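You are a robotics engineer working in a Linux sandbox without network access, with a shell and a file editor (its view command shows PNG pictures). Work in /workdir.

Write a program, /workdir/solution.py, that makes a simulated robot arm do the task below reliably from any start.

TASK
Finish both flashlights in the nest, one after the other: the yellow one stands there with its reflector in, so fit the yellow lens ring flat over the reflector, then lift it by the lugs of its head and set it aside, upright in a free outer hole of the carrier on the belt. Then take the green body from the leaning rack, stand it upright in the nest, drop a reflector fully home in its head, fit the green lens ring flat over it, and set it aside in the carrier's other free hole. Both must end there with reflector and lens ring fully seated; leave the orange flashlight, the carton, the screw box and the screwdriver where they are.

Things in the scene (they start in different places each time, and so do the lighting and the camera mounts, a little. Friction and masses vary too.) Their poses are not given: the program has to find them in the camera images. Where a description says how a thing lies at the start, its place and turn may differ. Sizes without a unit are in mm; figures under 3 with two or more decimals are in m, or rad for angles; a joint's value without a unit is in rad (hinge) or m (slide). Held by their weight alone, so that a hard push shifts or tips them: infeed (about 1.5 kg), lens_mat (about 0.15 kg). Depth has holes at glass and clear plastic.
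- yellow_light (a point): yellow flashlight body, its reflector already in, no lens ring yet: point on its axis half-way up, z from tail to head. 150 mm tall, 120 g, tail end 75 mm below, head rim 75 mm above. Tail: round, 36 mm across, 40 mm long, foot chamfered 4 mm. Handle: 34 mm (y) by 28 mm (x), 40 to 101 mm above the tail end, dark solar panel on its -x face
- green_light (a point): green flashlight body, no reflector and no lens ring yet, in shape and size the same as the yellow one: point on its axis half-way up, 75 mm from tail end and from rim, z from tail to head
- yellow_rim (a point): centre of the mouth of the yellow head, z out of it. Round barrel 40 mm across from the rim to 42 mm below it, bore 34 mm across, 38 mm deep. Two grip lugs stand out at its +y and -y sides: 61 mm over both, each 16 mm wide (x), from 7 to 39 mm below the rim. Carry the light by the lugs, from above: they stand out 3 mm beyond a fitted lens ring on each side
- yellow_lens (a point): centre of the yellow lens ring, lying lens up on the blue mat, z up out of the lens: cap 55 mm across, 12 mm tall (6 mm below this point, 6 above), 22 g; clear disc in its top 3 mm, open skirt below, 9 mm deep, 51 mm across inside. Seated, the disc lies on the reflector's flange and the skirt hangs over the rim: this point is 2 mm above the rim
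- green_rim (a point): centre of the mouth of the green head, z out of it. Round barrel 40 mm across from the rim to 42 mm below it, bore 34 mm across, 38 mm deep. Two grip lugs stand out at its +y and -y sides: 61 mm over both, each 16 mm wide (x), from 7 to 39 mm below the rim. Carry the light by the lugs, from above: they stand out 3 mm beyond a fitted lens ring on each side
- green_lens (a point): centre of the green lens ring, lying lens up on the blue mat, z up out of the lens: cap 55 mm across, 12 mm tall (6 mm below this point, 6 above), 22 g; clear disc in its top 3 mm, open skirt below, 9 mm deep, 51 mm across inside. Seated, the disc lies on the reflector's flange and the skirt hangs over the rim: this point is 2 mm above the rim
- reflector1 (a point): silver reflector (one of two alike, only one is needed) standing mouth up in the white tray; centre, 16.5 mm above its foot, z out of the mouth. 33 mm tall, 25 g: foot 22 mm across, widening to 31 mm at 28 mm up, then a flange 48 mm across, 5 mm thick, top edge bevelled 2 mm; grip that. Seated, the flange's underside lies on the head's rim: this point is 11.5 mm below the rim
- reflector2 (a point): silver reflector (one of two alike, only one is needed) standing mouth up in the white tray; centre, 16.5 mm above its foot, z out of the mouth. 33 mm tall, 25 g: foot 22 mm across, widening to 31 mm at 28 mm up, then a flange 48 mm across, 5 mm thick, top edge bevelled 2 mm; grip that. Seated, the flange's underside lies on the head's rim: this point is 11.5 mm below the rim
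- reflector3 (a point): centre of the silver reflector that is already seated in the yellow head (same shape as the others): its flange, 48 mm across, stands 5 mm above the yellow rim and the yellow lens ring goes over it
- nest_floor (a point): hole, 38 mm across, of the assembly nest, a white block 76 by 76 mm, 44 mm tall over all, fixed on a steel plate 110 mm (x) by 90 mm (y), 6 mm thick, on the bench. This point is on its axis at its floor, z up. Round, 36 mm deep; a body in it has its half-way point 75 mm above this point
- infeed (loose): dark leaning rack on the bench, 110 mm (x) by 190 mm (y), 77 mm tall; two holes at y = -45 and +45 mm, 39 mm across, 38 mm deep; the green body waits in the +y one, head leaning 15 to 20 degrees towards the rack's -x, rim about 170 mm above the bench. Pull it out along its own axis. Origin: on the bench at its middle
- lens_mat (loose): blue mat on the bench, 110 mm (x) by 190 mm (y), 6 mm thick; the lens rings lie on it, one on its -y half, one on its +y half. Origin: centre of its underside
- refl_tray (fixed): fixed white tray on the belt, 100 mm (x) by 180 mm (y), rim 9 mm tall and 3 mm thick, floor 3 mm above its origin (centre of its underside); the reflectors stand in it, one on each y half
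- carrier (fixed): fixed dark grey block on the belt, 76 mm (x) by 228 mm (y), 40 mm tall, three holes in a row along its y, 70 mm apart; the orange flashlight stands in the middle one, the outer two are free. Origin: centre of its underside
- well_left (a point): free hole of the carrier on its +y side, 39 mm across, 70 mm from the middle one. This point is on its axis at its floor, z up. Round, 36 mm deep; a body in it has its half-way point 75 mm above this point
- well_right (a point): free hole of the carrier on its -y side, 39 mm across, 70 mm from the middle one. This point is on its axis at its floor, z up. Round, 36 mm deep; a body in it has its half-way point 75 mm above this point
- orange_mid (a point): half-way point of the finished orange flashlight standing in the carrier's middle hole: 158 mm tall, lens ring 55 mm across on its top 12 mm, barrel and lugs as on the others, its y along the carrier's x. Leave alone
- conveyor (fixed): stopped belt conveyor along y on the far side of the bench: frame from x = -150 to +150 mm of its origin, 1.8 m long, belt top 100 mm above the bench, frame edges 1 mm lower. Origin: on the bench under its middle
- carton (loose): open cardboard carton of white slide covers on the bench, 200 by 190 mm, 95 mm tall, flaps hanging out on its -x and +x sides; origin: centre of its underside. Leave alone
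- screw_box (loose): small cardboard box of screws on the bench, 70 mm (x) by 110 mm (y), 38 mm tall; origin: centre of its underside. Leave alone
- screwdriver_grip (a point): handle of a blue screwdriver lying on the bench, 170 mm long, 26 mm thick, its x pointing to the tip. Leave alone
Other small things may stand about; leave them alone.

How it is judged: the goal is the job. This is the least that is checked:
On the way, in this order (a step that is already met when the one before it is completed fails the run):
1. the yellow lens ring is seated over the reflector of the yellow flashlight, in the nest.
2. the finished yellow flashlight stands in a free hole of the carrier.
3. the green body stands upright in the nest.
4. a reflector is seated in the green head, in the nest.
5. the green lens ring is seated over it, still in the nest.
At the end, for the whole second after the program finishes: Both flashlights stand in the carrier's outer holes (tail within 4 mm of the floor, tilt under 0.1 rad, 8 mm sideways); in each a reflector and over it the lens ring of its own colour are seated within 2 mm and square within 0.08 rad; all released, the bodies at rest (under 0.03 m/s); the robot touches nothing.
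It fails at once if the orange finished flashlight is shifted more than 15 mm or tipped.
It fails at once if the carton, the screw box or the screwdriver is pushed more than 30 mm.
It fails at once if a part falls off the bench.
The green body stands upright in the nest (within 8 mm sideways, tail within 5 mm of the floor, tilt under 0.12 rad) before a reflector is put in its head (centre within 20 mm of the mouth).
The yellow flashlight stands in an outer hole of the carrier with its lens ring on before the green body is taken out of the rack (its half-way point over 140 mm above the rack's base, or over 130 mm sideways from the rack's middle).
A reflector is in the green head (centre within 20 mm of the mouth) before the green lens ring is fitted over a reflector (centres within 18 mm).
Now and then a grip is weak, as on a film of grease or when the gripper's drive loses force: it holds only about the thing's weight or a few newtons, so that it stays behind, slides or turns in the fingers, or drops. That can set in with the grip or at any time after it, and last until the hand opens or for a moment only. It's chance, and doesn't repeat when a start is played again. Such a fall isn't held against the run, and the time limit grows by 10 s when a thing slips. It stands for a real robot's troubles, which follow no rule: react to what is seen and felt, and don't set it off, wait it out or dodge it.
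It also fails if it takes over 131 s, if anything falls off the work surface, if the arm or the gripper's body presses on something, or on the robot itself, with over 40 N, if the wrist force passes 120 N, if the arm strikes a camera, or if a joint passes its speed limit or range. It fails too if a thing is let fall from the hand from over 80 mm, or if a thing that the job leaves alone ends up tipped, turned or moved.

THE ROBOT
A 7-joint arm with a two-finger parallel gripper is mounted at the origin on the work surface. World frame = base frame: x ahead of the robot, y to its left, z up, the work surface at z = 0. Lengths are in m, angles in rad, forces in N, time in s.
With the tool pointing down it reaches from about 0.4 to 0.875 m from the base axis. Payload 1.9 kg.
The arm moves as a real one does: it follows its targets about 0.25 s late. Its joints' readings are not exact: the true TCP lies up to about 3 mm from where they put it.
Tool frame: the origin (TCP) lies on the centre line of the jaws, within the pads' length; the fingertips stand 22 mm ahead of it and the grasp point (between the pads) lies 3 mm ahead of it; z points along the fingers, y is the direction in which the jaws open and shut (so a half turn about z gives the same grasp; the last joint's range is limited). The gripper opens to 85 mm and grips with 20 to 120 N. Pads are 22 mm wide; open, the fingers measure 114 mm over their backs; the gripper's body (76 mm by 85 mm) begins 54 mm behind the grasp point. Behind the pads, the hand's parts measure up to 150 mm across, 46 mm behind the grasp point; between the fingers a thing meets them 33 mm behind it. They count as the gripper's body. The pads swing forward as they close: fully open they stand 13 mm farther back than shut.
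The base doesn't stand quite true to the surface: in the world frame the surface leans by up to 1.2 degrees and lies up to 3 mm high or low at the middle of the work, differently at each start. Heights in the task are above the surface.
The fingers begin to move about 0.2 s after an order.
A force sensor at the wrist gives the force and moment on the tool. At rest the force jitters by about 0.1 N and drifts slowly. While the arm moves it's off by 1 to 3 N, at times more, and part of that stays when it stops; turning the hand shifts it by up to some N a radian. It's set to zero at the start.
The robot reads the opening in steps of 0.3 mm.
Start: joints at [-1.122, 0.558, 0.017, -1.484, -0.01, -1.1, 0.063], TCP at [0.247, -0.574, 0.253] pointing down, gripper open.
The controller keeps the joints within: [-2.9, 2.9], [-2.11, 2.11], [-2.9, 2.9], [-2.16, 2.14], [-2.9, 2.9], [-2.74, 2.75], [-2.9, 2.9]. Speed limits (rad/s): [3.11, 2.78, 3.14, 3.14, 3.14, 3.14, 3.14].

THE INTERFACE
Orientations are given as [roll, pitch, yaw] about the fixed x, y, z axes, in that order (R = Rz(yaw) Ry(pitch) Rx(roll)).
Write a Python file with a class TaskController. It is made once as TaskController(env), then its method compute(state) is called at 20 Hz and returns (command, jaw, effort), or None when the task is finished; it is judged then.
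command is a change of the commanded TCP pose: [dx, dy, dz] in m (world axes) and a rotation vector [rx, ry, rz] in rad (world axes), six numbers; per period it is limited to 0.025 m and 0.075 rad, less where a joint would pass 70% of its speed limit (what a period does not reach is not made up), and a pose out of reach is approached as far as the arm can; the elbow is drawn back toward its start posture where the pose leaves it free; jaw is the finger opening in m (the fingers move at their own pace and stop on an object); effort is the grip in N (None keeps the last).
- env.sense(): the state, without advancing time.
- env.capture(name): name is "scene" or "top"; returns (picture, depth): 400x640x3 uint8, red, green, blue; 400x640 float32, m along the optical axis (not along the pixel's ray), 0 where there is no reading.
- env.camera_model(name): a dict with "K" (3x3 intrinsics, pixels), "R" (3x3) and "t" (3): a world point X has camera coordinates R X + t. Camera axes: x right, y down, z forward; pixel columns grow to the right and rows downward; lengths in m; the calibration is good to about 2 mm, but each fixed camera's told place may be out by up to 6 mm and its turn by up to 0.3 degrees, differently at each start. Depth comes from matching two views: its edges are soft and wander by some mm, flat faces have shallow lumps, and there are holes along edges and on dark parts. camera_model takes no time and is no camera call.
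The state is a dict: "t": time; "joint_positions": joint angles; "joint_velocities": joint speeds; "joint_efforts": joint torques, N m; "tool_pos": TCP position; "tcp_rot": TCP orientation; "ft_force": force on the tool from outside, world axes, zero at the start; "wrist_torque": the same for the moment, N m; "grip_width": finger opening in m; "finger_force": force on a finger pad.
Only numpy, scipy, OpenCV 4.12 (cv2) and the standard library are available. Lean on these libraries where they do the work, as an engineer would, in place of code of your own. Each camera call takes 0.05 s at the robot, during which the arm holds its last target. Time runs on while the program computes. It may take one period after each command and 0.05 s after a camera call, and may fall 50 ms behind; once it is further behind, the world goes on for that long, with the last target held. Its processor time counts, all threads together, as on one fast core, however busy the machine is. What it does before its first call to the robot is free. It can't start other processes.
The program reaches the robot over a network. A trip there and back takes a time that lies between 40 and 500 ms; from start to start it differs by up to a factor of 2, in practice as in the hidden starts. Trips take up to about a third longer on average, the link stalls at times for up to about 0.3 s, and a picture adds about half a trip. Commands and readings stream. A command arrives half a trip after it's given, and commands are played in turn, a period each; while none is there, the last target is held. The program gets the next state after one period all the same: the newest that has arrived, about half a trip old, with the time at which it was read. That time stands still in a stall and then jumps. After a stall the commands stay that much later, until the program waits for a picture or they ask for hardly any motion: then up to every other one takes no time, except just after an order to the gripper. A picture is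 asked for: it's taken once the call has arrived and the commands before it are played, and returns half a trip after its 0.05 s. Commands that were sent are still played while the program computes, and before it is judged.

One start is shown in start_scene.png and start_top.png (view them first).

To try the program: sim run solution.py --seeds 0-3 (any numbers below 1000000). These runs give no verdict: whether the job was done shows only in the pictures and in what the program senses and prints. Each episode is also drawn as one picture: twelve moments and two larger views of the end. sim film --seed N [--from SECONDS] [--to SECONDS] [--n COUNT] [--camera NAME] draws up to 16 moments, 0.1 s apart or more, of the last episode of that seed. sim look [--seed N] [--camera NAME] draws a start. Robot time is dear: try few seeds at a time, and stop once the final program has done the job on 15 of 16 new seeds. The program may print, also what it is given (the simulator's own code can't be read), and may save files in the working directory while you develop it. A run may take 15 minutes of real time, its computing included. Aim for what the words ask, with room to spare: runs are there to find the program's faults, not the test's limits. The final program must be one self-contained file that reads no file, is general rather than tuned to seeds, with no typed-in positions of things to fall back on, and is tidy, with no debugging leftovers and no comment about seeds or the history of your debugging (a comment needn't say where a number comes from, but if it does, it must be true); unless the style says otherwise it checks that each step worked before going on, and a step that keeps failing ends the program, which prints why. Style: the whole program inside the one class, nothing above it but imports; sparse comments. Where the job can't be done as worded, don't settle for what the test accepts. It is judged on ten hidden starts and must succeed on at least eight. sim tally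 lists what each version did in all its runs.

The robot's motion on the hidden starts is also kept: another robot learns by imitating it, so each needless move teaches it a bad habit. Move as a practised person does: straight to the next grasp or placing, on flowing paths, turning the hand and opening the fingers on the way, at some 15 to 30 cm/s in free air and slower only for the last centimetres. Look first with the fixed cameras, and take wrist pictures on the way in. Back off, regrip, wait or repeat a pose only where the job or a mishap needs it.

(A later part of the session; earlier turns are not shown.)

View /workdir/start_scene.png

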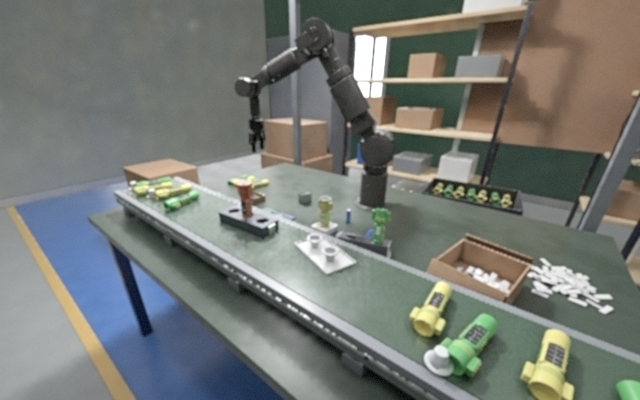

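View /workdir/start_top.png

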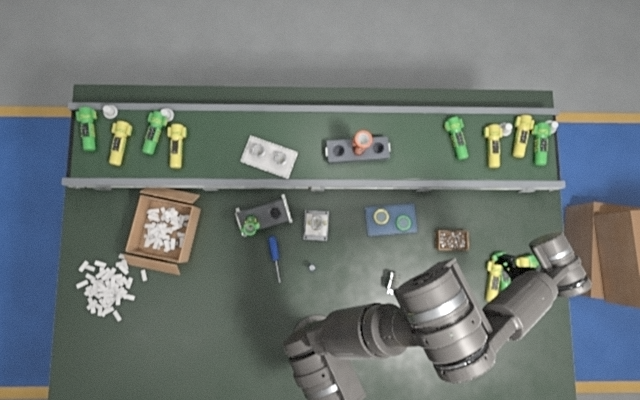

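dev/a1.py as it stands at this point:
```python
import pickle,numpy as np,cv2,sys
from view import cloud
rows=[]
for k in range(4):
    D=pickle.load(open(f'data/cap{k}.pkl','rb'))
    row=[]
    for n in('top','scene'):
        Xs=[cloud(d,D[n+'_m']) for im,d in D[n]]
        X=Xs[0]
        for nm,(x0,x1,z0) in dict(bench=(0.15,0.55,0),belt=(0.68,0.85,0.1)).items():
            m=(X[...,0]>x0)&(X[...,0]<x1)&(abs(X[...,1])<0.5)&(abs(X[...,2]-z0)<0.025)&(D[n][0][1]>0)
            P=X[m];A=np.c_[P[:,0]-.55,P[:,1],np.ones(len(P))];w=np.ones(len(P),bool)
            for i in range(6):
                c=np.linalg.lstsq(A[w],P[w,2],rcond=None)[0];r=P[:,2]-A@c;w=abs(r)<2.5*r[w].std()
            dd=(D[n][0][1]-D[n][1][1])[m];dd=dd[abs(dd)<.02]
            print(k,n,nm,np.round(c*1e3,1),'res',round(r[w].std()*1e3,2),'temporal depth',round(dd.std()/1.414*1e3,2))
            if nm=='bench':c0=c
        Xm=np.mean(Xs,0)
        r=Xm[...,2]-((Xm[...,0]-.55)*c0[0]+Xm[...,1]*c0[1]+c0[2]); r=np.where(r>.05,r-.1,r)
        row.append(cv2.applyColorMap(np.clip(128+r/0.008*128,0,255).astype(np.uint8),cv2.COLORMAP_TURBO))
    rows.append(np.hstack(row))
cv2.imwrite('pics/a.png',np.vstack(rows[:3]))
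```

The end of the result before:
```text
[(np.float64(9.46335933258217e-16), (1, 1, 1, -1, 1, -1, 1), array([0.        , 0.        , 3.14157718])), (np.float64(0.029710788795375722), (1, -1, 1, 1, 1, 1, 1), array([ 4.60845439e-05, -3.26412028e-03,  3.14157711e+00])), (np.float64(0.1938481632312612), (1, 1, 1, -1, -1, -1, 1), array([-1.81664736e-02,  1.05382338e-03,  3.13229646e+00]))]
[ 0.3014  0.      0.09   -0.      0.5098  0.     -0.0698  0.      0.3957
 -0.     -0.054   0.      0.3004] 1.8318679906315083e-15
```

```bash
cd /workdir; cat > dev/vis.py <<'E'
import itertools
from types import SimpleNamespace as NS

import cv2
import numpy as np
from scipy import ndimage
from scipy.spatial import ConvexHull
from scipy.spatial.transform import Rotation


class Vis:
    BELT = 0.100
    UP = np.array([0.0, 0.0, 1.0])

    # ---------------------------------------------------------------- geometry

    @staticmethod
    def pose(p=(0, 0, 0), yaw=0.0, rot=None):
        T = np.eye(4)
        T[:3, :3] = Rotation.from_rotvec([0, 0, yaw]).as_matrix() if rot is None else rot
        T[:3, 3] = p
        return T

    @staticmethod
    def apply(T, P):
        return np.asarray(P) @ T[:3, :3].T + T[:3, 3]

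    @staticmethod
    def heading(T, axis=0):
        return np.arctan2(T[1, axis], T[0, axis])

    @staticmethod
    def tilt(T):
        return np.arccos(min(1.0, T[2, 2]))

    def turn_to(self, a, b):
        return Rotation.align_vectors([b], [a])[0].as_matrix()

    @staticmethod
    def solid(points_mm):
        V = np.array(points_mm, float) / 1000
        return NS(V=V, planes=np.unique(ConvexHull(V).equations.round(7), axis=0))

    def lathe(self, *profile, y=0):
        a = np.arange(24) * np.pi / 12
        return self.solid([(r * np.cos(b), y + r * np.sin(b), z) for r, z in profile for b in a])

    def box(self, *spans):
        return self.solid(list(itertools.product(*spans)))

    def make_models(self):
        lathe, box = self.lathe, self.box
        stem = [lathe((14, 0), (18, 4), (18, 40)), box((-14, 14), (-17, 17), (40, 101)),
                lathe((17, 101), (20, 108), (20, 150))]
        self.shape = dict(
            body=stem + [box((-8, 8), (-30.5, 30.5), (111, 143))],
            ring=[lathe((27.5, 0), (27.5, 12))],
            lens=[lathe((20.5, 11.9), (20.5, 12))],
            reflector=[lathe((11, 0), (15.5, 28)), lathe((24, 28), (24, 31), (22, 33))],
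            block=[box((-38, 38), (-38, 38), (6, 44))],
            plate=[box((-55, 55), (-45, 45), (0, 6))],
            wells=[lathe((19.5, 39.9), (19.5, 40), y=y) for y in (-70, 70)],
            hand=[lathe((37.5, -146), (37.5, -103)), lathe((22, -170), (22, -146)), lathe((25, -246), (25, -170))])

    # ---------------------------------------------------------------- pictures

    def make_view(self, name, picture, depth):
        K, E = self.cams[name]
        v, u = np.mgrid[:depth.shape[0], :depth.shape[1]]
        rays = np.dstack([(u - K[0, 2]) / K[0, 0], (v - K[1, 2]) / K[1, 1], np.ones(u.shape)])
        rays = (rays @ E[:3, :3].T).astype(np.float32)
        rgb = picture.astype(np.float32)
        r, g, b = cv2.split(rgb)
        grey = (r + g + b) / 3
        maps = dict(bright=grey, dark=-grey, yellow=np.minimum(r, g) - b, green=g - np.maximum(r, b), any=rgb,
                    glass=100 * cv2.GaussianBlur(cv2.morphologyEx(np.float32(depth == 0), cv2.MORPH_OPEN, np.ones((3, 3))), (0, 0), 0.8))
        return NS(name=name, K=K, E=E, eye=E[:3, 3], rays=rays, depth=depth, maps=maps, rgb=rgb,
                  near=cv2.erode(np.where(depth > 0, depth, np.float32(9)), np.ones((3, 3))),
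                  X=E[:3, 3] + rays * depth[..., None])

    @staticmethod
    def project(view, P):
        c = (P - view.eye) @ view.E[:3, :3]
        return (c @ view.K.T)[..., :2] / c[..., 2:], c[..., 2]

    def level(self, view):
        """The correction that puts the bench at z = 0 and the belt 100 mm above it."""
        x, y, z = np.moveaxis(view.X[::2, ::2], -1, 0)
        z = z - self.BELT * (z > self.BELT / 2)
        ok = (view.depth[::2, ::2] > 0) & (abs(z) < 0.035) & (x > 0.15) & (x < 0.85) & (abs(y) < 0.6)
        ok &= view.maps['green'][::2, ::2] > 2
        A, z = np.c_[x[ok] - 0.5, y[ok], np.ones(ok.sum())], z[ok]
        keep = np.ones(len(z), bool)
        for _ in range(8):
            c = np.linalg.lstsq(A[keep], z[keep], rcond=None)[0]
            keep = abs(z - A @ c) < 2.5 * (z - A @ c)[keep].std()
        rot = self.turn_to([-c[0], -c[1], 1], self.UP)
        return self.pose([0.5, 0, 0] - rot @ [0.5, 0, c[2]], rot=rot)

    def outline(self, view, parts, T):
        """Points on the visible outline of convex parts, their pixels and outward normals."""
        hulls = []
        for part in parts:
            V = self.apply(T, part.V)
            uv = self.project(view, V)[0]
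            i = cv2.convexHull(np.float32(uv), returnPoints=False)[:, 0]
            V, uv = V[np.r_[i, i[0]]], uv[np.r_[i, i[0]]]
            step = np.diff(uv, axis=0)
            length = np.hypot(*step.T) + 1e-9
            hulls.append((V, uv[:-1], np.c_[step[:, 1], -step[:, 0]] / length[:, None], np.r_[0, np.cumsum(length)]))
        points, normals = [], []
        for k, (V, _, n, arc) in enumerate(hulls):
            s = np.arange(0.5, arc[-1], 1.0)
            P = np.column_stack([np.interp(s, arc, c) for c in V.T])
            uv = self.project(view, P)[0]
            free = np.ones(len(s), bool)
            for j, (_, corner, m, _) in enumerate(hulls):
                if j != k:
                    free &= (uv @ m.T - (corner * m).sum(1)).max(1) > 0.0
            points.append(P[free])
            normals.append(n[np.searchsorted(arc, s[free]) - 1])
        P, n = np.vstack(points), np.vstack(normals)
        uv, z = self.project(view, P)
        near = ndimage.map_coordinates(view.near, uv.T[::-1], order=0, cval=0)
        seen = near > z - 0.045
        return P[seen], uv[seen], n[seen], z[seen]

    def edge_rows(self, view, parts, T, key, reach):
        P, uv, n, z = self.outline(view, parts, T)
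        if len(P) < 4:
            return np.zeros((0, 3)), np.zeros((0, 3)), np.zeros(0), np.zeros(0), 0.0
        s = np.arange(-reach - 0.75, reach + 0.8, 0.25)
        profile = 0
        for side in (-0.7, 0, 0.7):
            grid = np.float32((uv + side * n[:, ::-1] * [1, -1])[:, None] + s[:, None] * n[:, None])
            profile = profile + cv2.remap(view.maps[key], grid[..., 0], grid[..., 1], cv2.INTER_CUBIC) / 3
        slope = profile[:, :-4] - profile[:, 4:]
        slope = np.sqrt((slope ** 2).mean(2)) if slope.ndim == 3 else slope
        s = s[2:-2]
        peak = (slope[:, 1:-1] > slope[:, :-2]) & (slope[:, 1:-1] >= slope[:, 2:])
        score = peak * slope[:, 1:-1] * np.exp(-0.5 * (s[1:-1] / reach) ** 2)
        i, row = score.argmax(1) + 1, np.arange(len(P))
        a, b, c = (slope[row, i + d] for d in (-1, 0, 1))
        shift = s[i] + 0.125 * np.clip((a - c) / np.minimum(a - 2 * b + c, -1e-6), -1, 1)
        strength = np.clip((score.max(1) - 3) / 12, 0, 1)
        line = np.c_[n, -((uv - view.K[:2, 2]) * n).sum(1) / view.K[0, 0]] @ view.E[:3, :3].T
        quality = np.mean(strength * np.exp(-(shift / 0.9) ** 2))
        weight = strength / (1 + (shift / (0.4 * reach)) ** 2) ** 2
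        pixel = z / view.K[0, 0]
        return P, line, shift * pixel, weight / (0.3 * pixel) ** 2 / (1 + len(P) / 12), quality

    def cast(self, view, parts, T):
        """Pixels that the parts cover, with the depth and surface normal expected there."""
        uv = self.project(view, self.apply(T, np.vstack([p.V for p in parts])))[0]
        size = view.depth.shape[::-1]
        lo, hi = np.clip(uv.min(0) - 1, 0, size).astype(int), np.clip(uv.max(0) + 3, 0, size).astype(int)
        window = np.s_[lo[1]:hi[1], lo[0]:hi[0]]
        rays = view.rays[window] @ T[:3, :3]
        eye = (view.eye - T[:3, 3]) @ T[:3, :3]
        depth, normal = np.full(rays.shape[:2], np.inf), np.zeros(rays.shape)
        for part in parts:
            along = rays @ part.planes[:, :3].T
            t = -(part.planes[:, :3] @ eye + part.planes[:, 3]) / (along + 1e-12)
            entry = np.where(along < 0, t, -np.inf)
            first = entry.max(2)
            hit = (first < np.where(along < 0, np.inf, t).min(2)) & (first < depth)
            depth[hit], normal[hit] = first[hit], part.planes[entry.argmax(2)[hit], :3]
        return window, depth, normal @ T[:3, :3].T

    def depth_rows(self, view, parts, T, reach):
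        window, depth, normal = self.cast(view, parts, T)
        rays, seen = view.rays[window], view.depth[window]
        ok = ndimage.binary_erosion(np.isfinite(depth), np.ones((3, 3))) & (seen > 0)
        rays, normal, depth, seen = rays[ok], normal[ok], depth[ok], seen[ok]
        facing = -(rays * normal).sum(1) / np.linalg.norm(rays, axis=1)
        gap = seen - depth
        weight = facing ** 2 / (1 + (gap / (0.003 * reach + 0.002)) ** 2) ** 2
        rays_unit = rays / np.linalg.norm(rays, axis=1)[:, None]
        return (view.eye + rays * depth[:, None], normal, gap * (rays * normal).sum(1),
                weight / 0.0012 ** 2 / (8 + len(gap) / 2), np.mean(abs(gap) < 0.008) if len(gap) else 0.0)

    def fit(self, T0, cues, sigma, pivot=(0, 0, 0), reaches=(3, 2, 1.5, 1.25, 1.25)):
        """Refine a pose on cues (view, shape, map name or 'depth'). sigma: prior spread, in the thing's own axes."""
        T, moved = T0.copy(), np.zeros(6)
        prior = np.diag(1 / (np.array(sigma, float) + 1e-6) ** 2)
        for reach in reaches:
            centre, rot = self.apply(T, pivot), T[:3, :3]
            H, g, quality = prior.copy(), -prior @ moved, []
            for view, shape, key in cues:
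                parts = self.shape[shape]
                P, n, gap, w, q = (self.depth_rows(view, parts, T, reach) if key == 'depth'
                                   else self.edge_rows(view, parts, T, key, reach))
                J = np.c_[n @ rot, np.cross(P - centre, n) @ rot]
                H += J.T @ (J * w[:, None])
                g += J.T @ (gap * w)
                quality.append(q)
            d = np.linalg.solve(H, g)
            moved += d
            T = T @ self.pose(pivot + d[:3], rot=Rotation.from_rotvec(d[3:]).as_matrix()) @ self.pose(-np.array(pivot))
        return NS(T=T, quality=np.array(quality), info=H - prior)
E
cat > dev/util.py <<'E'
import numpy as np,cv2,pickle
np.set_printoptions(precision=2,suppress=True,linewidth=200)
def draw(s,view,items,scale=6,size=(300,380),key=None):
    T=items[0][1];V=s.apply(T,np.vstack([p.V for p in s.shape[items[0][0]]]))
    u=s.project(view,V)[0];u=(u.min(0)+u.max(0))/2
    M=np.array([[scale,0,size[0]/2-scale*u[0]],[0,scale,size[1]/2-scale*u[1]]])
    src=view.rgb[...,::-1] if key is None else np.dstack([view.maps[key]*2+50]*3)
    a=np.clip(cv2.warpAffine(np.ascontiguousarray(src),M,size,flags=cv2.INTER_CUBIC),0,255).astype(np.uint8)
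    for sh,T in items:
        for q in s.outline(view,s.shape[sh],T)[1]:
            q=M@np.r_[q,1];cv2.circle(a,(int(q[0]*16),int(q[1]*16)),14,(255,0,255),-1,cv2.LINE_AA,4)
    return a
E
cat > dev/a5.py <<'E'
from vis import *;from util import *;import glob
s=Vis();s.make_models()
D=pickle.load(open(glob.glob('data/ex1*')[0],'rb'))
s.cams={n:(m['K'],s.pose(-m['R'].T@m['t'],rot=m['R'].T)) for n,m in D['cams'].items()}
O=[]
for sh in D['shots']:
    v=s.make_view('scene',*sh['scene']);st=sh['st']
    T=s.pose(st['tool_pos'],rot=Rotation.from_euler('xyz',st['tcp_rot']).as_matrix())
    d=(T[:3,3]-v.eye);d[2]=0;d/=np.linalg.norm(d);B=np.array([d,[-d[1],d[0],0],[0,0,1]])
    o=[]
    for cues in([(v,'hand','depth')],[(v,'hand','any'),(v,'hand','depth')],[(v,'hand','dark'),(v,'hand','depth')]):
        f=s.fit(T,cues,[.006]*3+[0]*3);o+=[B@(f.T-T)[:3,3]*1e3,f.quality]
    print(*o);O.append(draw(s,v,[('hand',f.T)],size=(380,520),scale=6))
cv2.imwrite('pics/a.png',np.vstack([np.hstack(O[:5]),np.hstack(O[5:])]))
E
python3 dev/a5.py
```

View /workdir/pics/a.png

```text
[-0.56  1.35 -0.  ] [0.92] [-0.52 -0.07 -0.35] [0.4  0.91] [-0.56 -0.04 -1.06] [0.37 0.95]
[-0.53  1.09  0.  ] [0.98] [-0.53  0.53 -0.31] [0.53 0.98] [-0.52  0.49 -0.22] [0.44 0.98]
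[-0.38  0.4   0.  ] [0.93] [-0.31 -0.98 -1.12] [0.55 0.93] [-0.3  -0.81 -1.04] [0.37 0.93]
[0.24 0.18 0.  ] [0.93] [ 0.26 -1.02  0.78] [0.57 0.95] [ 0.26 -0.75  0.63] [0.37 0.95]
[0.39 0.   0.  ] [0.93] [ 0.39 -1.19  0.22] [0.51 0.92] [ 0.39 -0.98  0.17] [0.44 0.93]
[-2.98  0.14  0.  ] [0.97] [-2.95 -1.45  1.96] [0.66 0.96] [-2.89 -1.08  1.71] [0.39 0.97]
[-1.22  0.37  0.01] [0.97] [-1.39 -1.23 -0.1 ] [0.6  0.95] [-1.18 -0.74  0.07] [0.33 0.95]
[-0.52  0.58  0.  ] [0.96] [-0.62 -0.9  -0.28] [0.59 0.96] [-0.45 -0.41  0.57] [0.35 0.96]
[-0.41  2.15  0.  ] [1.] [-0.36  1.39  0.61] [0.53 1.  ] [-0.32  1.42 -1.33] [0.44 1.  ]
[ 0.14 -1.13 -0.  ] [0.95] [ 0.12 -2.04 -0.63] [0.36 0.94] [ 0.08 -2.06 -4.05] [0.41 0.95]
```

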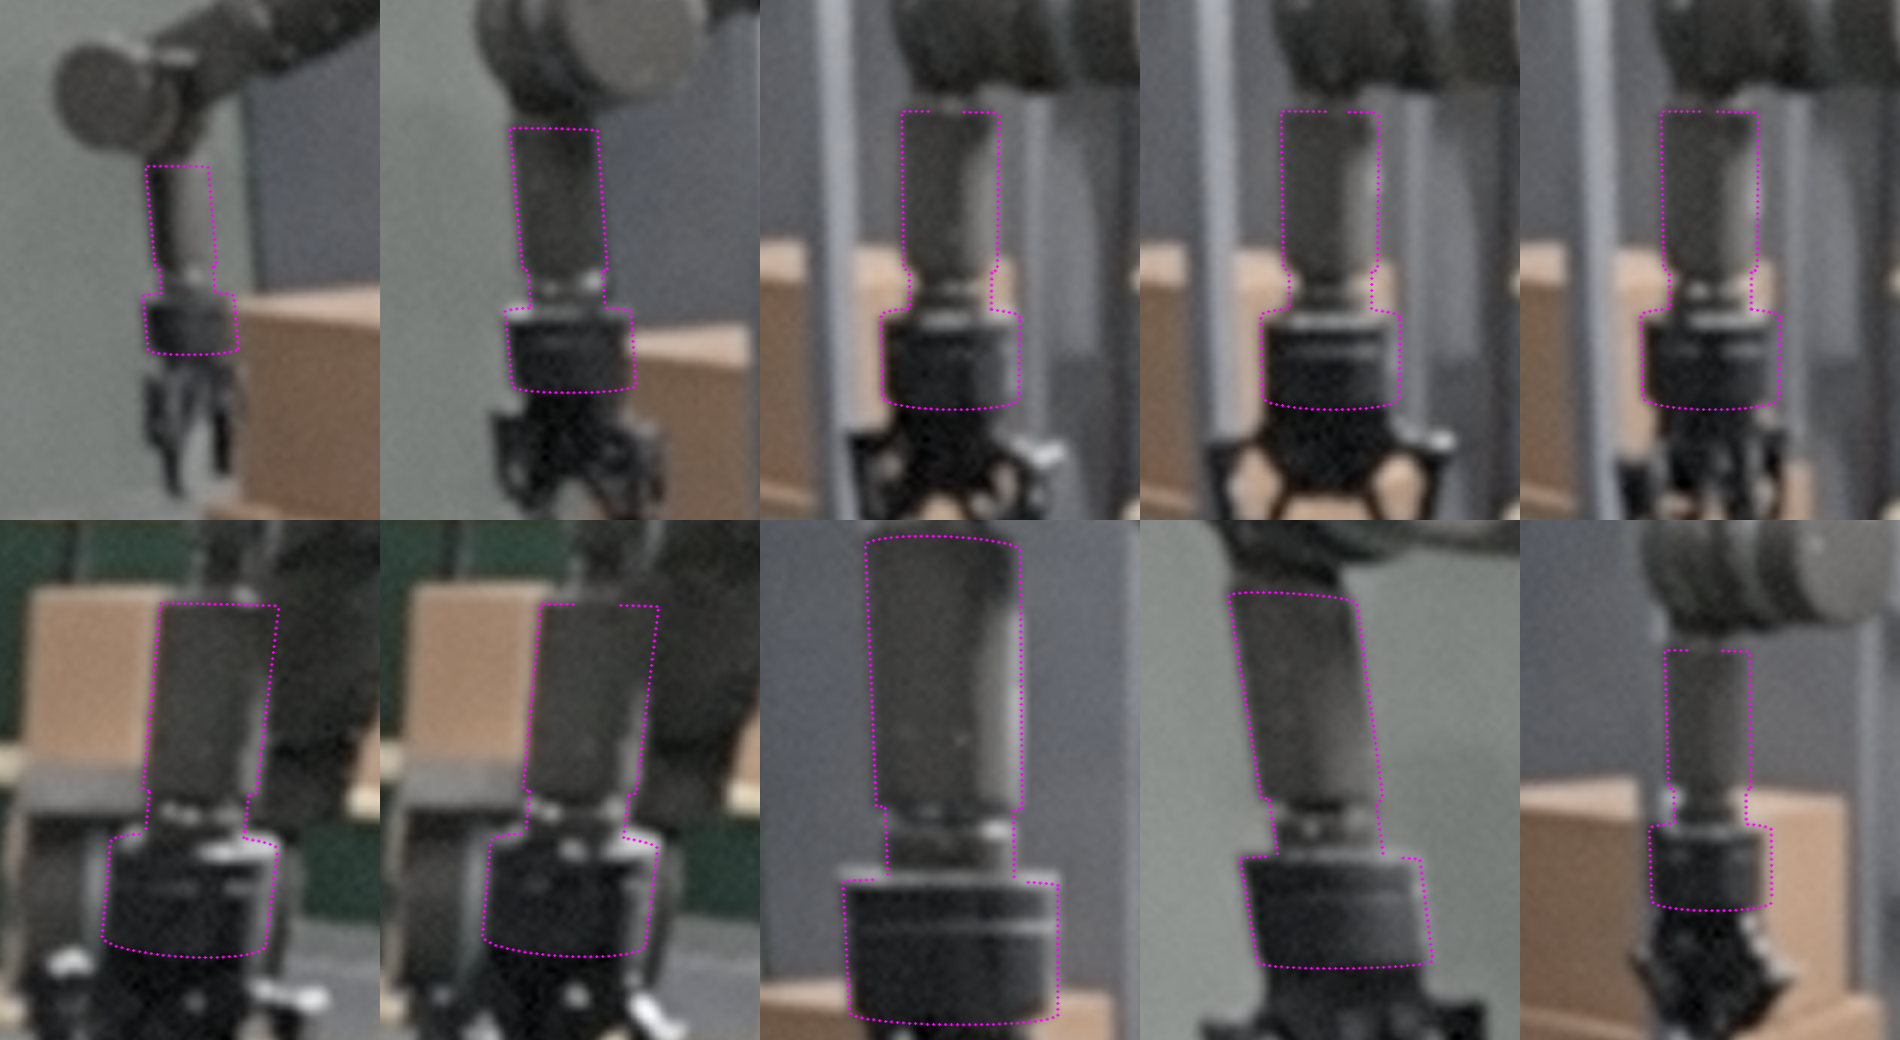

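```bash
cd /workdir; cat >> dev/vis.py <<'E'

    # ---------------------------------------------------------------- finding things

    @staticmethod
    def blobs(mask, least):
        labels, _ = ndimage.label(mask, np.ones((3, 3)))
        return [labels == k for k, area in enumerate(np.bincount(labels.ravel())) if k and area >= least]

    @staticmethod
    def at_height(view, mask, z):
        rays = view.rays[mask]
        return view.eye + rays * ((z - view.eye[2]) / rays[:, 2])[:, None]

    @staticmethod
    def within(view, low, high, centre=None, radius=0.0):
        x, y, z = np.moveaxis(view.X, -1, 0)
        mask = (view.depth > 0) & (z > low) & (z < high)
        if centre is None:
            return mask & (x > 0.2) & (x < 0.9) & (abs(y) < 0.55)
        return mask & (np.hypot(x - centre[0], y - centre[1]) < radius)

    def find_lenses(self, top):
        """Every clear disc: its centre, and how yellow and how green the ring round it is."""
        found = []
        for blob in self.blobs(top.maps['glass'] > 50, 50):
            if blob.sum() > 200:
                continue
            rim = (cv2.dilate(np.uint8(blob), np.ones((5, 5))) > 0) & ~blob & (top.depth > 0)
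            if rim.sum() > 10:
                z = np.percentile(top.X[rim][:, 2], 75)
                found.append(NS(p=self.at_height(top, blob, z).mean(0), blob=blob,
                                **{c: top.maps[c][rim].mean() for c in ('yellow', 'green')}))
        return found

    def find_ring(self, top, colour):
        other = 'green' if colour == 'yellow' else 'yellow'
        rings = [f for f in self.find_lenses(top) if f.p[2] < 0.04 and getattr(f, colour) > getattr(f, other)]
        if not rings:
            return None
        ring = max(rings, key=lambda f: getattr(f, colour))
        T = self.pose(self.at_height(top, ring.blob, 0.018).mean(0) - [0, 0, 0.012])
        return self.fit(T, [(top, 'lens', 'glass'), (top, 'ring', 'any')], [0.003, 0.003, 0, 0, 0, 0]).T

    def find_carrier(self, top):
        lenses = [f for f in self.find_lenses(top) if abs(f.p[2] - 0.26) < 0.02]
        if not lenses:
            return None
        centre = self.at_height(top, lenses[0].blob, 0.262).mean(0)
        deck = max(self.blobs(self.within(top, 0.13, 0.15, centre, 0.13), 1), key=np.sum)
        xy = top.X[deck][:, :2] - centre[:2]
        dx, dy = np.linalg.eigh(xy.T @ xy)[1][:, 1]
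        T = self.pose([*centre[:2], self.BELT], np.arctan(-dx / dy))
        return self.fit(T, [(top, 'wells', 'dark')], [0.002, 0.002, 0, 0, 0, 0.05]).T

    def find_reflectors(self, top, carrier):
        found = []
        for blob in self.blobs(self.within(top, self.BELT + 0.02, self.BELT + 0.045), 70):
            blob = ndimage.binary_fill_holes(blob)
            P = self.at_height(top, blob, self.BELT + 0.034)
            centre = P.mean(0)
            tray = self.within(top, self.BELT - 0.01, self.BELT + 0.012, centre, 0.04)
            round_ = 0.02 < np.linalg.norm(P - centre, axis=1).max() < 0.033
            if round_ and tray.sum() > 30 and np.median(top.maps['bright'][tray]) > 1.15 * np.median(top.maps['bright']):
                found.append(self.pose([*centre[:2], self.BELT + 0.003]))
        return found

    def find_nest(self, top):
        best = None
        for blob in self.blobs(self.within(top, 0.135, 0.175), 70):
            centre = top.X[blob].mean(0)
            block = self.within(top, 0.034, 0.054, centre, 0.056)
            if blob.sum() < 350 and block.sum() > 120:
                score = np.median(top.maps['bright'][block])
                if best is None or score > best[0]:
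                    best = score, centre, block
        if best is None:
            return None
        _, centre, block = best
        angle = np.radians(cv2.minAreaRect(np.float32(top.X[block][:, :2]))[2])
        fits = [self.fit(self.pose([*centre[:2], 0], angle + turn), [(top, 'block', 'bright'), (top, 'plate', 'any')],
                         [0.004, 0.004, 0, 0, 0, 0.1]) for turn in (0, np.pi / 2)]
        self.dbg = [f.quality for f in fits]
        return max(fits, key=lambda f: f.quality.sum()).T
E
cat > dev/a6.py <<'E'
from vis import *;from util import *;import glob,time
s=Vis();s.make_models();rows=[]
for k in range(4):
  D=pickle.load(open(f'data/cap{k}.pkl','rb'))
  for fr in range(2):
    t0=time.time()
    s.cams={n:(D[n+'_m']['K'],s.pose(-D[n+'_m']['R'].T@D[n+'_m']['t'],rot=D[n+'_m']['R'].T)) for n in('top','scene')}
    V={}
    for n in s.cams:
        K,E=s.cams[n];s.cams[n]=(K,s.level(s.make_view(n,*D[n][fr]))@E);V[n]=s.make_view(n,*D[n][fr])
    top,sc=V['top'],V['scene']
    ry,rg,car,nest=s.find_ring(top,'yellow'),s.find_ring(top,'green'),s.find_carrier(top),s.find_nest(top)
    rf=s.find_reflectors(top,car)
    print('---',k,time.time()-t0,s.dbg,[r[:2,3]*1e3 for r in rf])
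    xy=[.01,.01,0,0,0,0]
    org=s.fit(car@s.pose([0,0,.15]),[(top,'lens','glass')],xy).T
    def show(nm,T,cues):
        f=s.fit(T,cues,xy,reaches=(4,3,2,1.5,1.25,1.25));print(f'{nm:22s}',T[:2,3]*1e3,(f.T-T)[:2,3]*1e3,f.quality);return f.T
    show('top ringY glass',ry,[(top,'lens','glass')]);show('top ringY rgb',ry,[(top,'ring','any')])
    show('top orange glass',car@s.pose([0,0,.15]),[(top,'lens','glass')])
    show('top nest block',nest,[(top,'block','bright')]);show('top nest plate',nest,[(top,'plate','any')])
    a=show('sc orange glass',org,[(sc,'lens','glass')])
    b=show('sc wells',car,[(sc,'wells','dark')])
    show('sc ringY',ry,[(sc,'lens','glass')]);show('sc ringG',rg,[(sc,'lens','glass')])
    c=show('sc body',nest@s.pose([0,0,.008]),[(sc,'body','yellow'),(sc,'body','depth')])
    d=show('sc block',nest,[(sc,'block','bright'),(sc,'block','depth')])
  rows.append(np.hstack([draw(s,top,[('ring',ry),('lens',ry)],size=(200,380)),draw(s,top,[('wells',car),('lens',org)],size=(400,380)),draw(s,top,[('plate',nest),('block',nest)],size=(250,380)),draw(s,top,[('reflector',rf[0])],size=(200,380)),draw(s,sc,[('wells',b),('lens',a)],size=(500,380),scale=5),draw(s,sc,[('body',c),('block',d)])]))
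cv2.imwrite('pics/a.png',np.vstack(rows))
E
python3 dev/a6.py
```

View /workdir/pics/a.png

```text
--- 0 0.7622261047363281 [array([0.79, 0.53]), array([0.81, 0.8 ])] [array([678.09, -57.22]), array([ 657.36, -134.21])]
top ringY glass        [429.84 338.78] [-0.83 -1.1 ] [0.96]
top ringY rgb          [429.84 338.78] [1.54 0.74] [0.96]
top orange glass       [628.66 257.79] [-1.35 -0.94] [0.96]
top nest block         [456.98  94.57] [0.22 0.01] [0.82]
top nest plate         [456.98  94.57] [-0.29  0.14] [0.79]
sc orange glass        [627.32 256.85] [-6.61  3.75] [0.85]
sc wells               [628.66 257.79] [-7.93  1.28] [0.74]
sc ringY               [429.84 338.78] [-6.44  2.74] [0.96]
sc ringG               [397.73 438.9 ] [-6.86  3.67] [0.91]
sc body                [456.98  94.57] [-5.77  2.32] [0.21 0.64]
sc block               [456.98  94.57] [-16.21  -1.08] [0.91 0.05]
--- 0 0.667370080947876 [array([0.79, 0.48]), array([0.8 , 0.77])] [array([678.27, -56.95]), array([ 657.53, -134.49])]
top ringY glass        [429.83 338.81] [-0.83 -1.15] [0.96]
top ringY rgb          [429.83 338.81] [1.56 0.74] [0.96]
top orange glass       [628.2 257.8] [-0.88 -0.94] [0.96]
top nest block         [457.18  94.59] [ 0.19 -0.07] [0.81]
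top nest plate         [457.18  94.59] [-0.24  0.2 ] [0.78]
sc orange glass        [627.33 256.87] [-6.75  4.34] [0.76]
sc wells               [628.2 257.8] [-8.32  1.69] [0.75]
sc ringY               [429.83 338.81] [-6.25  2.92] [0.9]
sc ringG               [397.92 438.98] [-6.96  3.57] [0.9]
sc body                [457.18  94.59] [-5.92  1.85] [0.21 0.59]
sc block               [457.18  94.59] [-16.9   -1.58] [0.91 0.06]
--- 1 0.5007824897766113 [array([0.65, 0.5 ]), array([0.67, 0.82])] [array([ 688.59, -172.63]), array([680.23, -95.39])]
top ringY glass        [376.54 217.31] [-0.67 -0.95] [0.95]
top ringY rgb          [376.54 217.31] [1.2  0.91] [0.94]
top orange glass       [625.52 217.27] [-1.34 -0.65] [0.96]
top nest block         [471.73 -99.42] [-1.  -2.6] [0.77]
top nest plate         [471.73 -99.42] [-0.08  0.44] [0.82]
sc orange glass        [624.18 216.63] [-5.82 -0.48] [0.86]
sc wells               [625.52 217.27] [-7.16 -2.16] [0.68]
sc ringY               [376.54 217.31] [-7.04 -0.05] [0.86]
sc ringG               [403.34 308.84] [-7.54  0.14] [0.95]
sc body                [471.73 -99.42] [-9.43  1.41] [0.25 0.82]
sc block               [471.73 -99.42] [-15.96  -3.96] [0.93 0.19]
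--- 1 0.423022985458374 [array([0.7 , 0.48]), array([0.68, 0.79])] [array([ 688.32, -170.88]), array([679.47, -93.51])]
top ringY glass        [376.46 217.27] [-0.61 -0.93] [0.95]
top ringY rgb          [376.46 217.27] [1.34 0.9 ] [0.94]
top orange glass       [625.33 217.29] [-1.05 -0.73] [0.96]
top nest block         [ 471.54 -100.22] [0.3  0.02] [0.68]
top nest plate         [ 471.54 -100.22] [0.04 1.01] [0.81]
sc orange glass        [624.27 216.56] [-6.15 -0.95] [0.6]
sc wells               [625.33 217.29] [-6.89 -2.9 ] [0.65]
sc ringY               [376.46 217.27] [-7.03  0.28] [0.8]
sc ringG               [403.41 308.94] [-7.54  0.04] [0.95]
sc body                [ 471.54 -100.22] [-8.39  0.63] [0.23 0.73]
sc block               [ 471.54 -100.22] [-15.7   -2.72] [0.94 0.18]
--- 2 0.5032038688659668 [array([0.89, 0.89]), array([0.86, 0.36])] [array([795.63, 537.88]), array([679.2 , 229.87]), array([628.45, 165.44])]
top ringY glass        [484.96 202.8 ] [-0.86 -0.5 ] [0.98]
top ringY rgb          [484.96 202.8 ] [2.13 0.42] [0.93]
top orange glass       [ 685.91 -111.94] [-1.37 -0.8 ] [0.97]
top nest block         [ 412.38 -129.14] [ 0.3  -0.89] [0.92]
top nest plate         [ 412.38 -129.14] [0.02 1.1 ] [0.93]
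sc orange glass        [ 684.54 -112.74] [-0.42  5.48] [0.52]
sc wells               [ 685.91 -111.94] [-0.41  5.68] [0.7]
sc ringY               [484.96 202.8 ] [0. 0.] [0.]
sc ringG               [500.86 290.45] [0. 0.] [0.]
sc body                [ 412.38 -129.14] [0.79 3.85] [0.27 0.76]
sc block               [ 412.38 -129.14] [-8.87 -3.82] [0.67 0.33]
--- 2 0.3856816291809082 [array([0.87, 0.9 ]), array([0.84, 0.4 ])] [array([678.23, 229.9 ]), array([629.42, 164.6 ])]
top ringY glass        [484.88 202.78] [-0.8  -0.49] [0.98]
top ringY rgb          [484.88 202.78] [2.09 0.39] [0.92]
top orange glass       [ 685.67 -111.83] [-1.25 -0.99] [0.97]
top nest block         [ 412.27 -129.13] [ 0.07 -0.92] [0.89]
top nest plate         [ 412.27 -129.13] [0.1  0.93] [0.93]
sc orange glass        [ 684.43 -112.81] [0.09 6.17] [0.53]
sc wells               [ 685.67 -111.83] [-0.82  3.63] [0.69]
sc ringY               [484.88 202.78] [0. 0.] [0.]
sc ringG               [500.48 290.44] [0. 0.] [0.]
sc body                [ 412.27 -129.13] [1.32 5.25] [0.31 0.77]
sc block               [ 412.27 -129.13] [-9.26 -3.78] [0.69 0.32]
--- 3 0.4291658401489258 [array([0.62, 0.83]), array([0.65, 0.41])] [array([643.43, 174.1 ]), array([645.06, 253.56])]
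top ringY glass        [429.   365.67] [-0.17 -1.  ] [0.94]
top ringY rgb          [429.   365.67] [0.67 0.84] [0.91]
top orange glass       [653.98 -78.04] [-0.72 -0.42] [0.98]
top nest block         [413.34  61.45] [ 1.26 -1.92] [0.68]
top nest plate         [413.34  61.45] [-0.5   0.08] [0.84]
sc orange glass        [653.24 -78.47] [ 7.09 -9.32] [0.54]
sc wells               [653.98 -78.04] [ 2.03 -3.55] [0.48]
sc ringY               [429.   365.67] [ 7.44 -8.31] [0.98]
sc ringG               [428.14 278.86] [ 8.21 -6.35] [0.91]
sc body                [413.34  61.45] [ 3.23 -5.2 ] [0.12 0.7 ]
sc block               [413.34  61.45] [ -2.24 -11.67] [0.54 0.46]
--- 3 0.39206576347351074 [array([0.65, 0.81]), array([0.63, 0.44])] [array([644.51, 173.17]), array([644.58, 253.64])]
top ringY glass        [429.03 365.69] [-0.18 -1.02] [0.94]
top ringY rgb          [429.03 365.69] [0.67 0.89] [0.9]
top orange glass       [654.   -78.13] [-0.79 -0.28] [0.98]
top nest block         [413.38  61.18] [ 1.1  -1.39] [0.69]
top nest plate         [413.38  61.18] [-0.77  0.24] [0.82]
sc orange glass        [653.21 -78.41] [ 7.32 -9.17] [0.63]
sc wells               [654.   -78.13] [ 0.36 -2.55] [0.48]
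sc ringY               [429.03 365.69] [ 7.37 -8.54] [0.94]
sc ringG               [428.16 278.83] [ 8.17 -6.02] [0.92]
sc body                [413.38  61.18] [ 1.03 -2.26] [0.04 0.6 ]
sc block               [413.38  61.18] [ -1.85 -11.4 ] [0.6  0.46]
```

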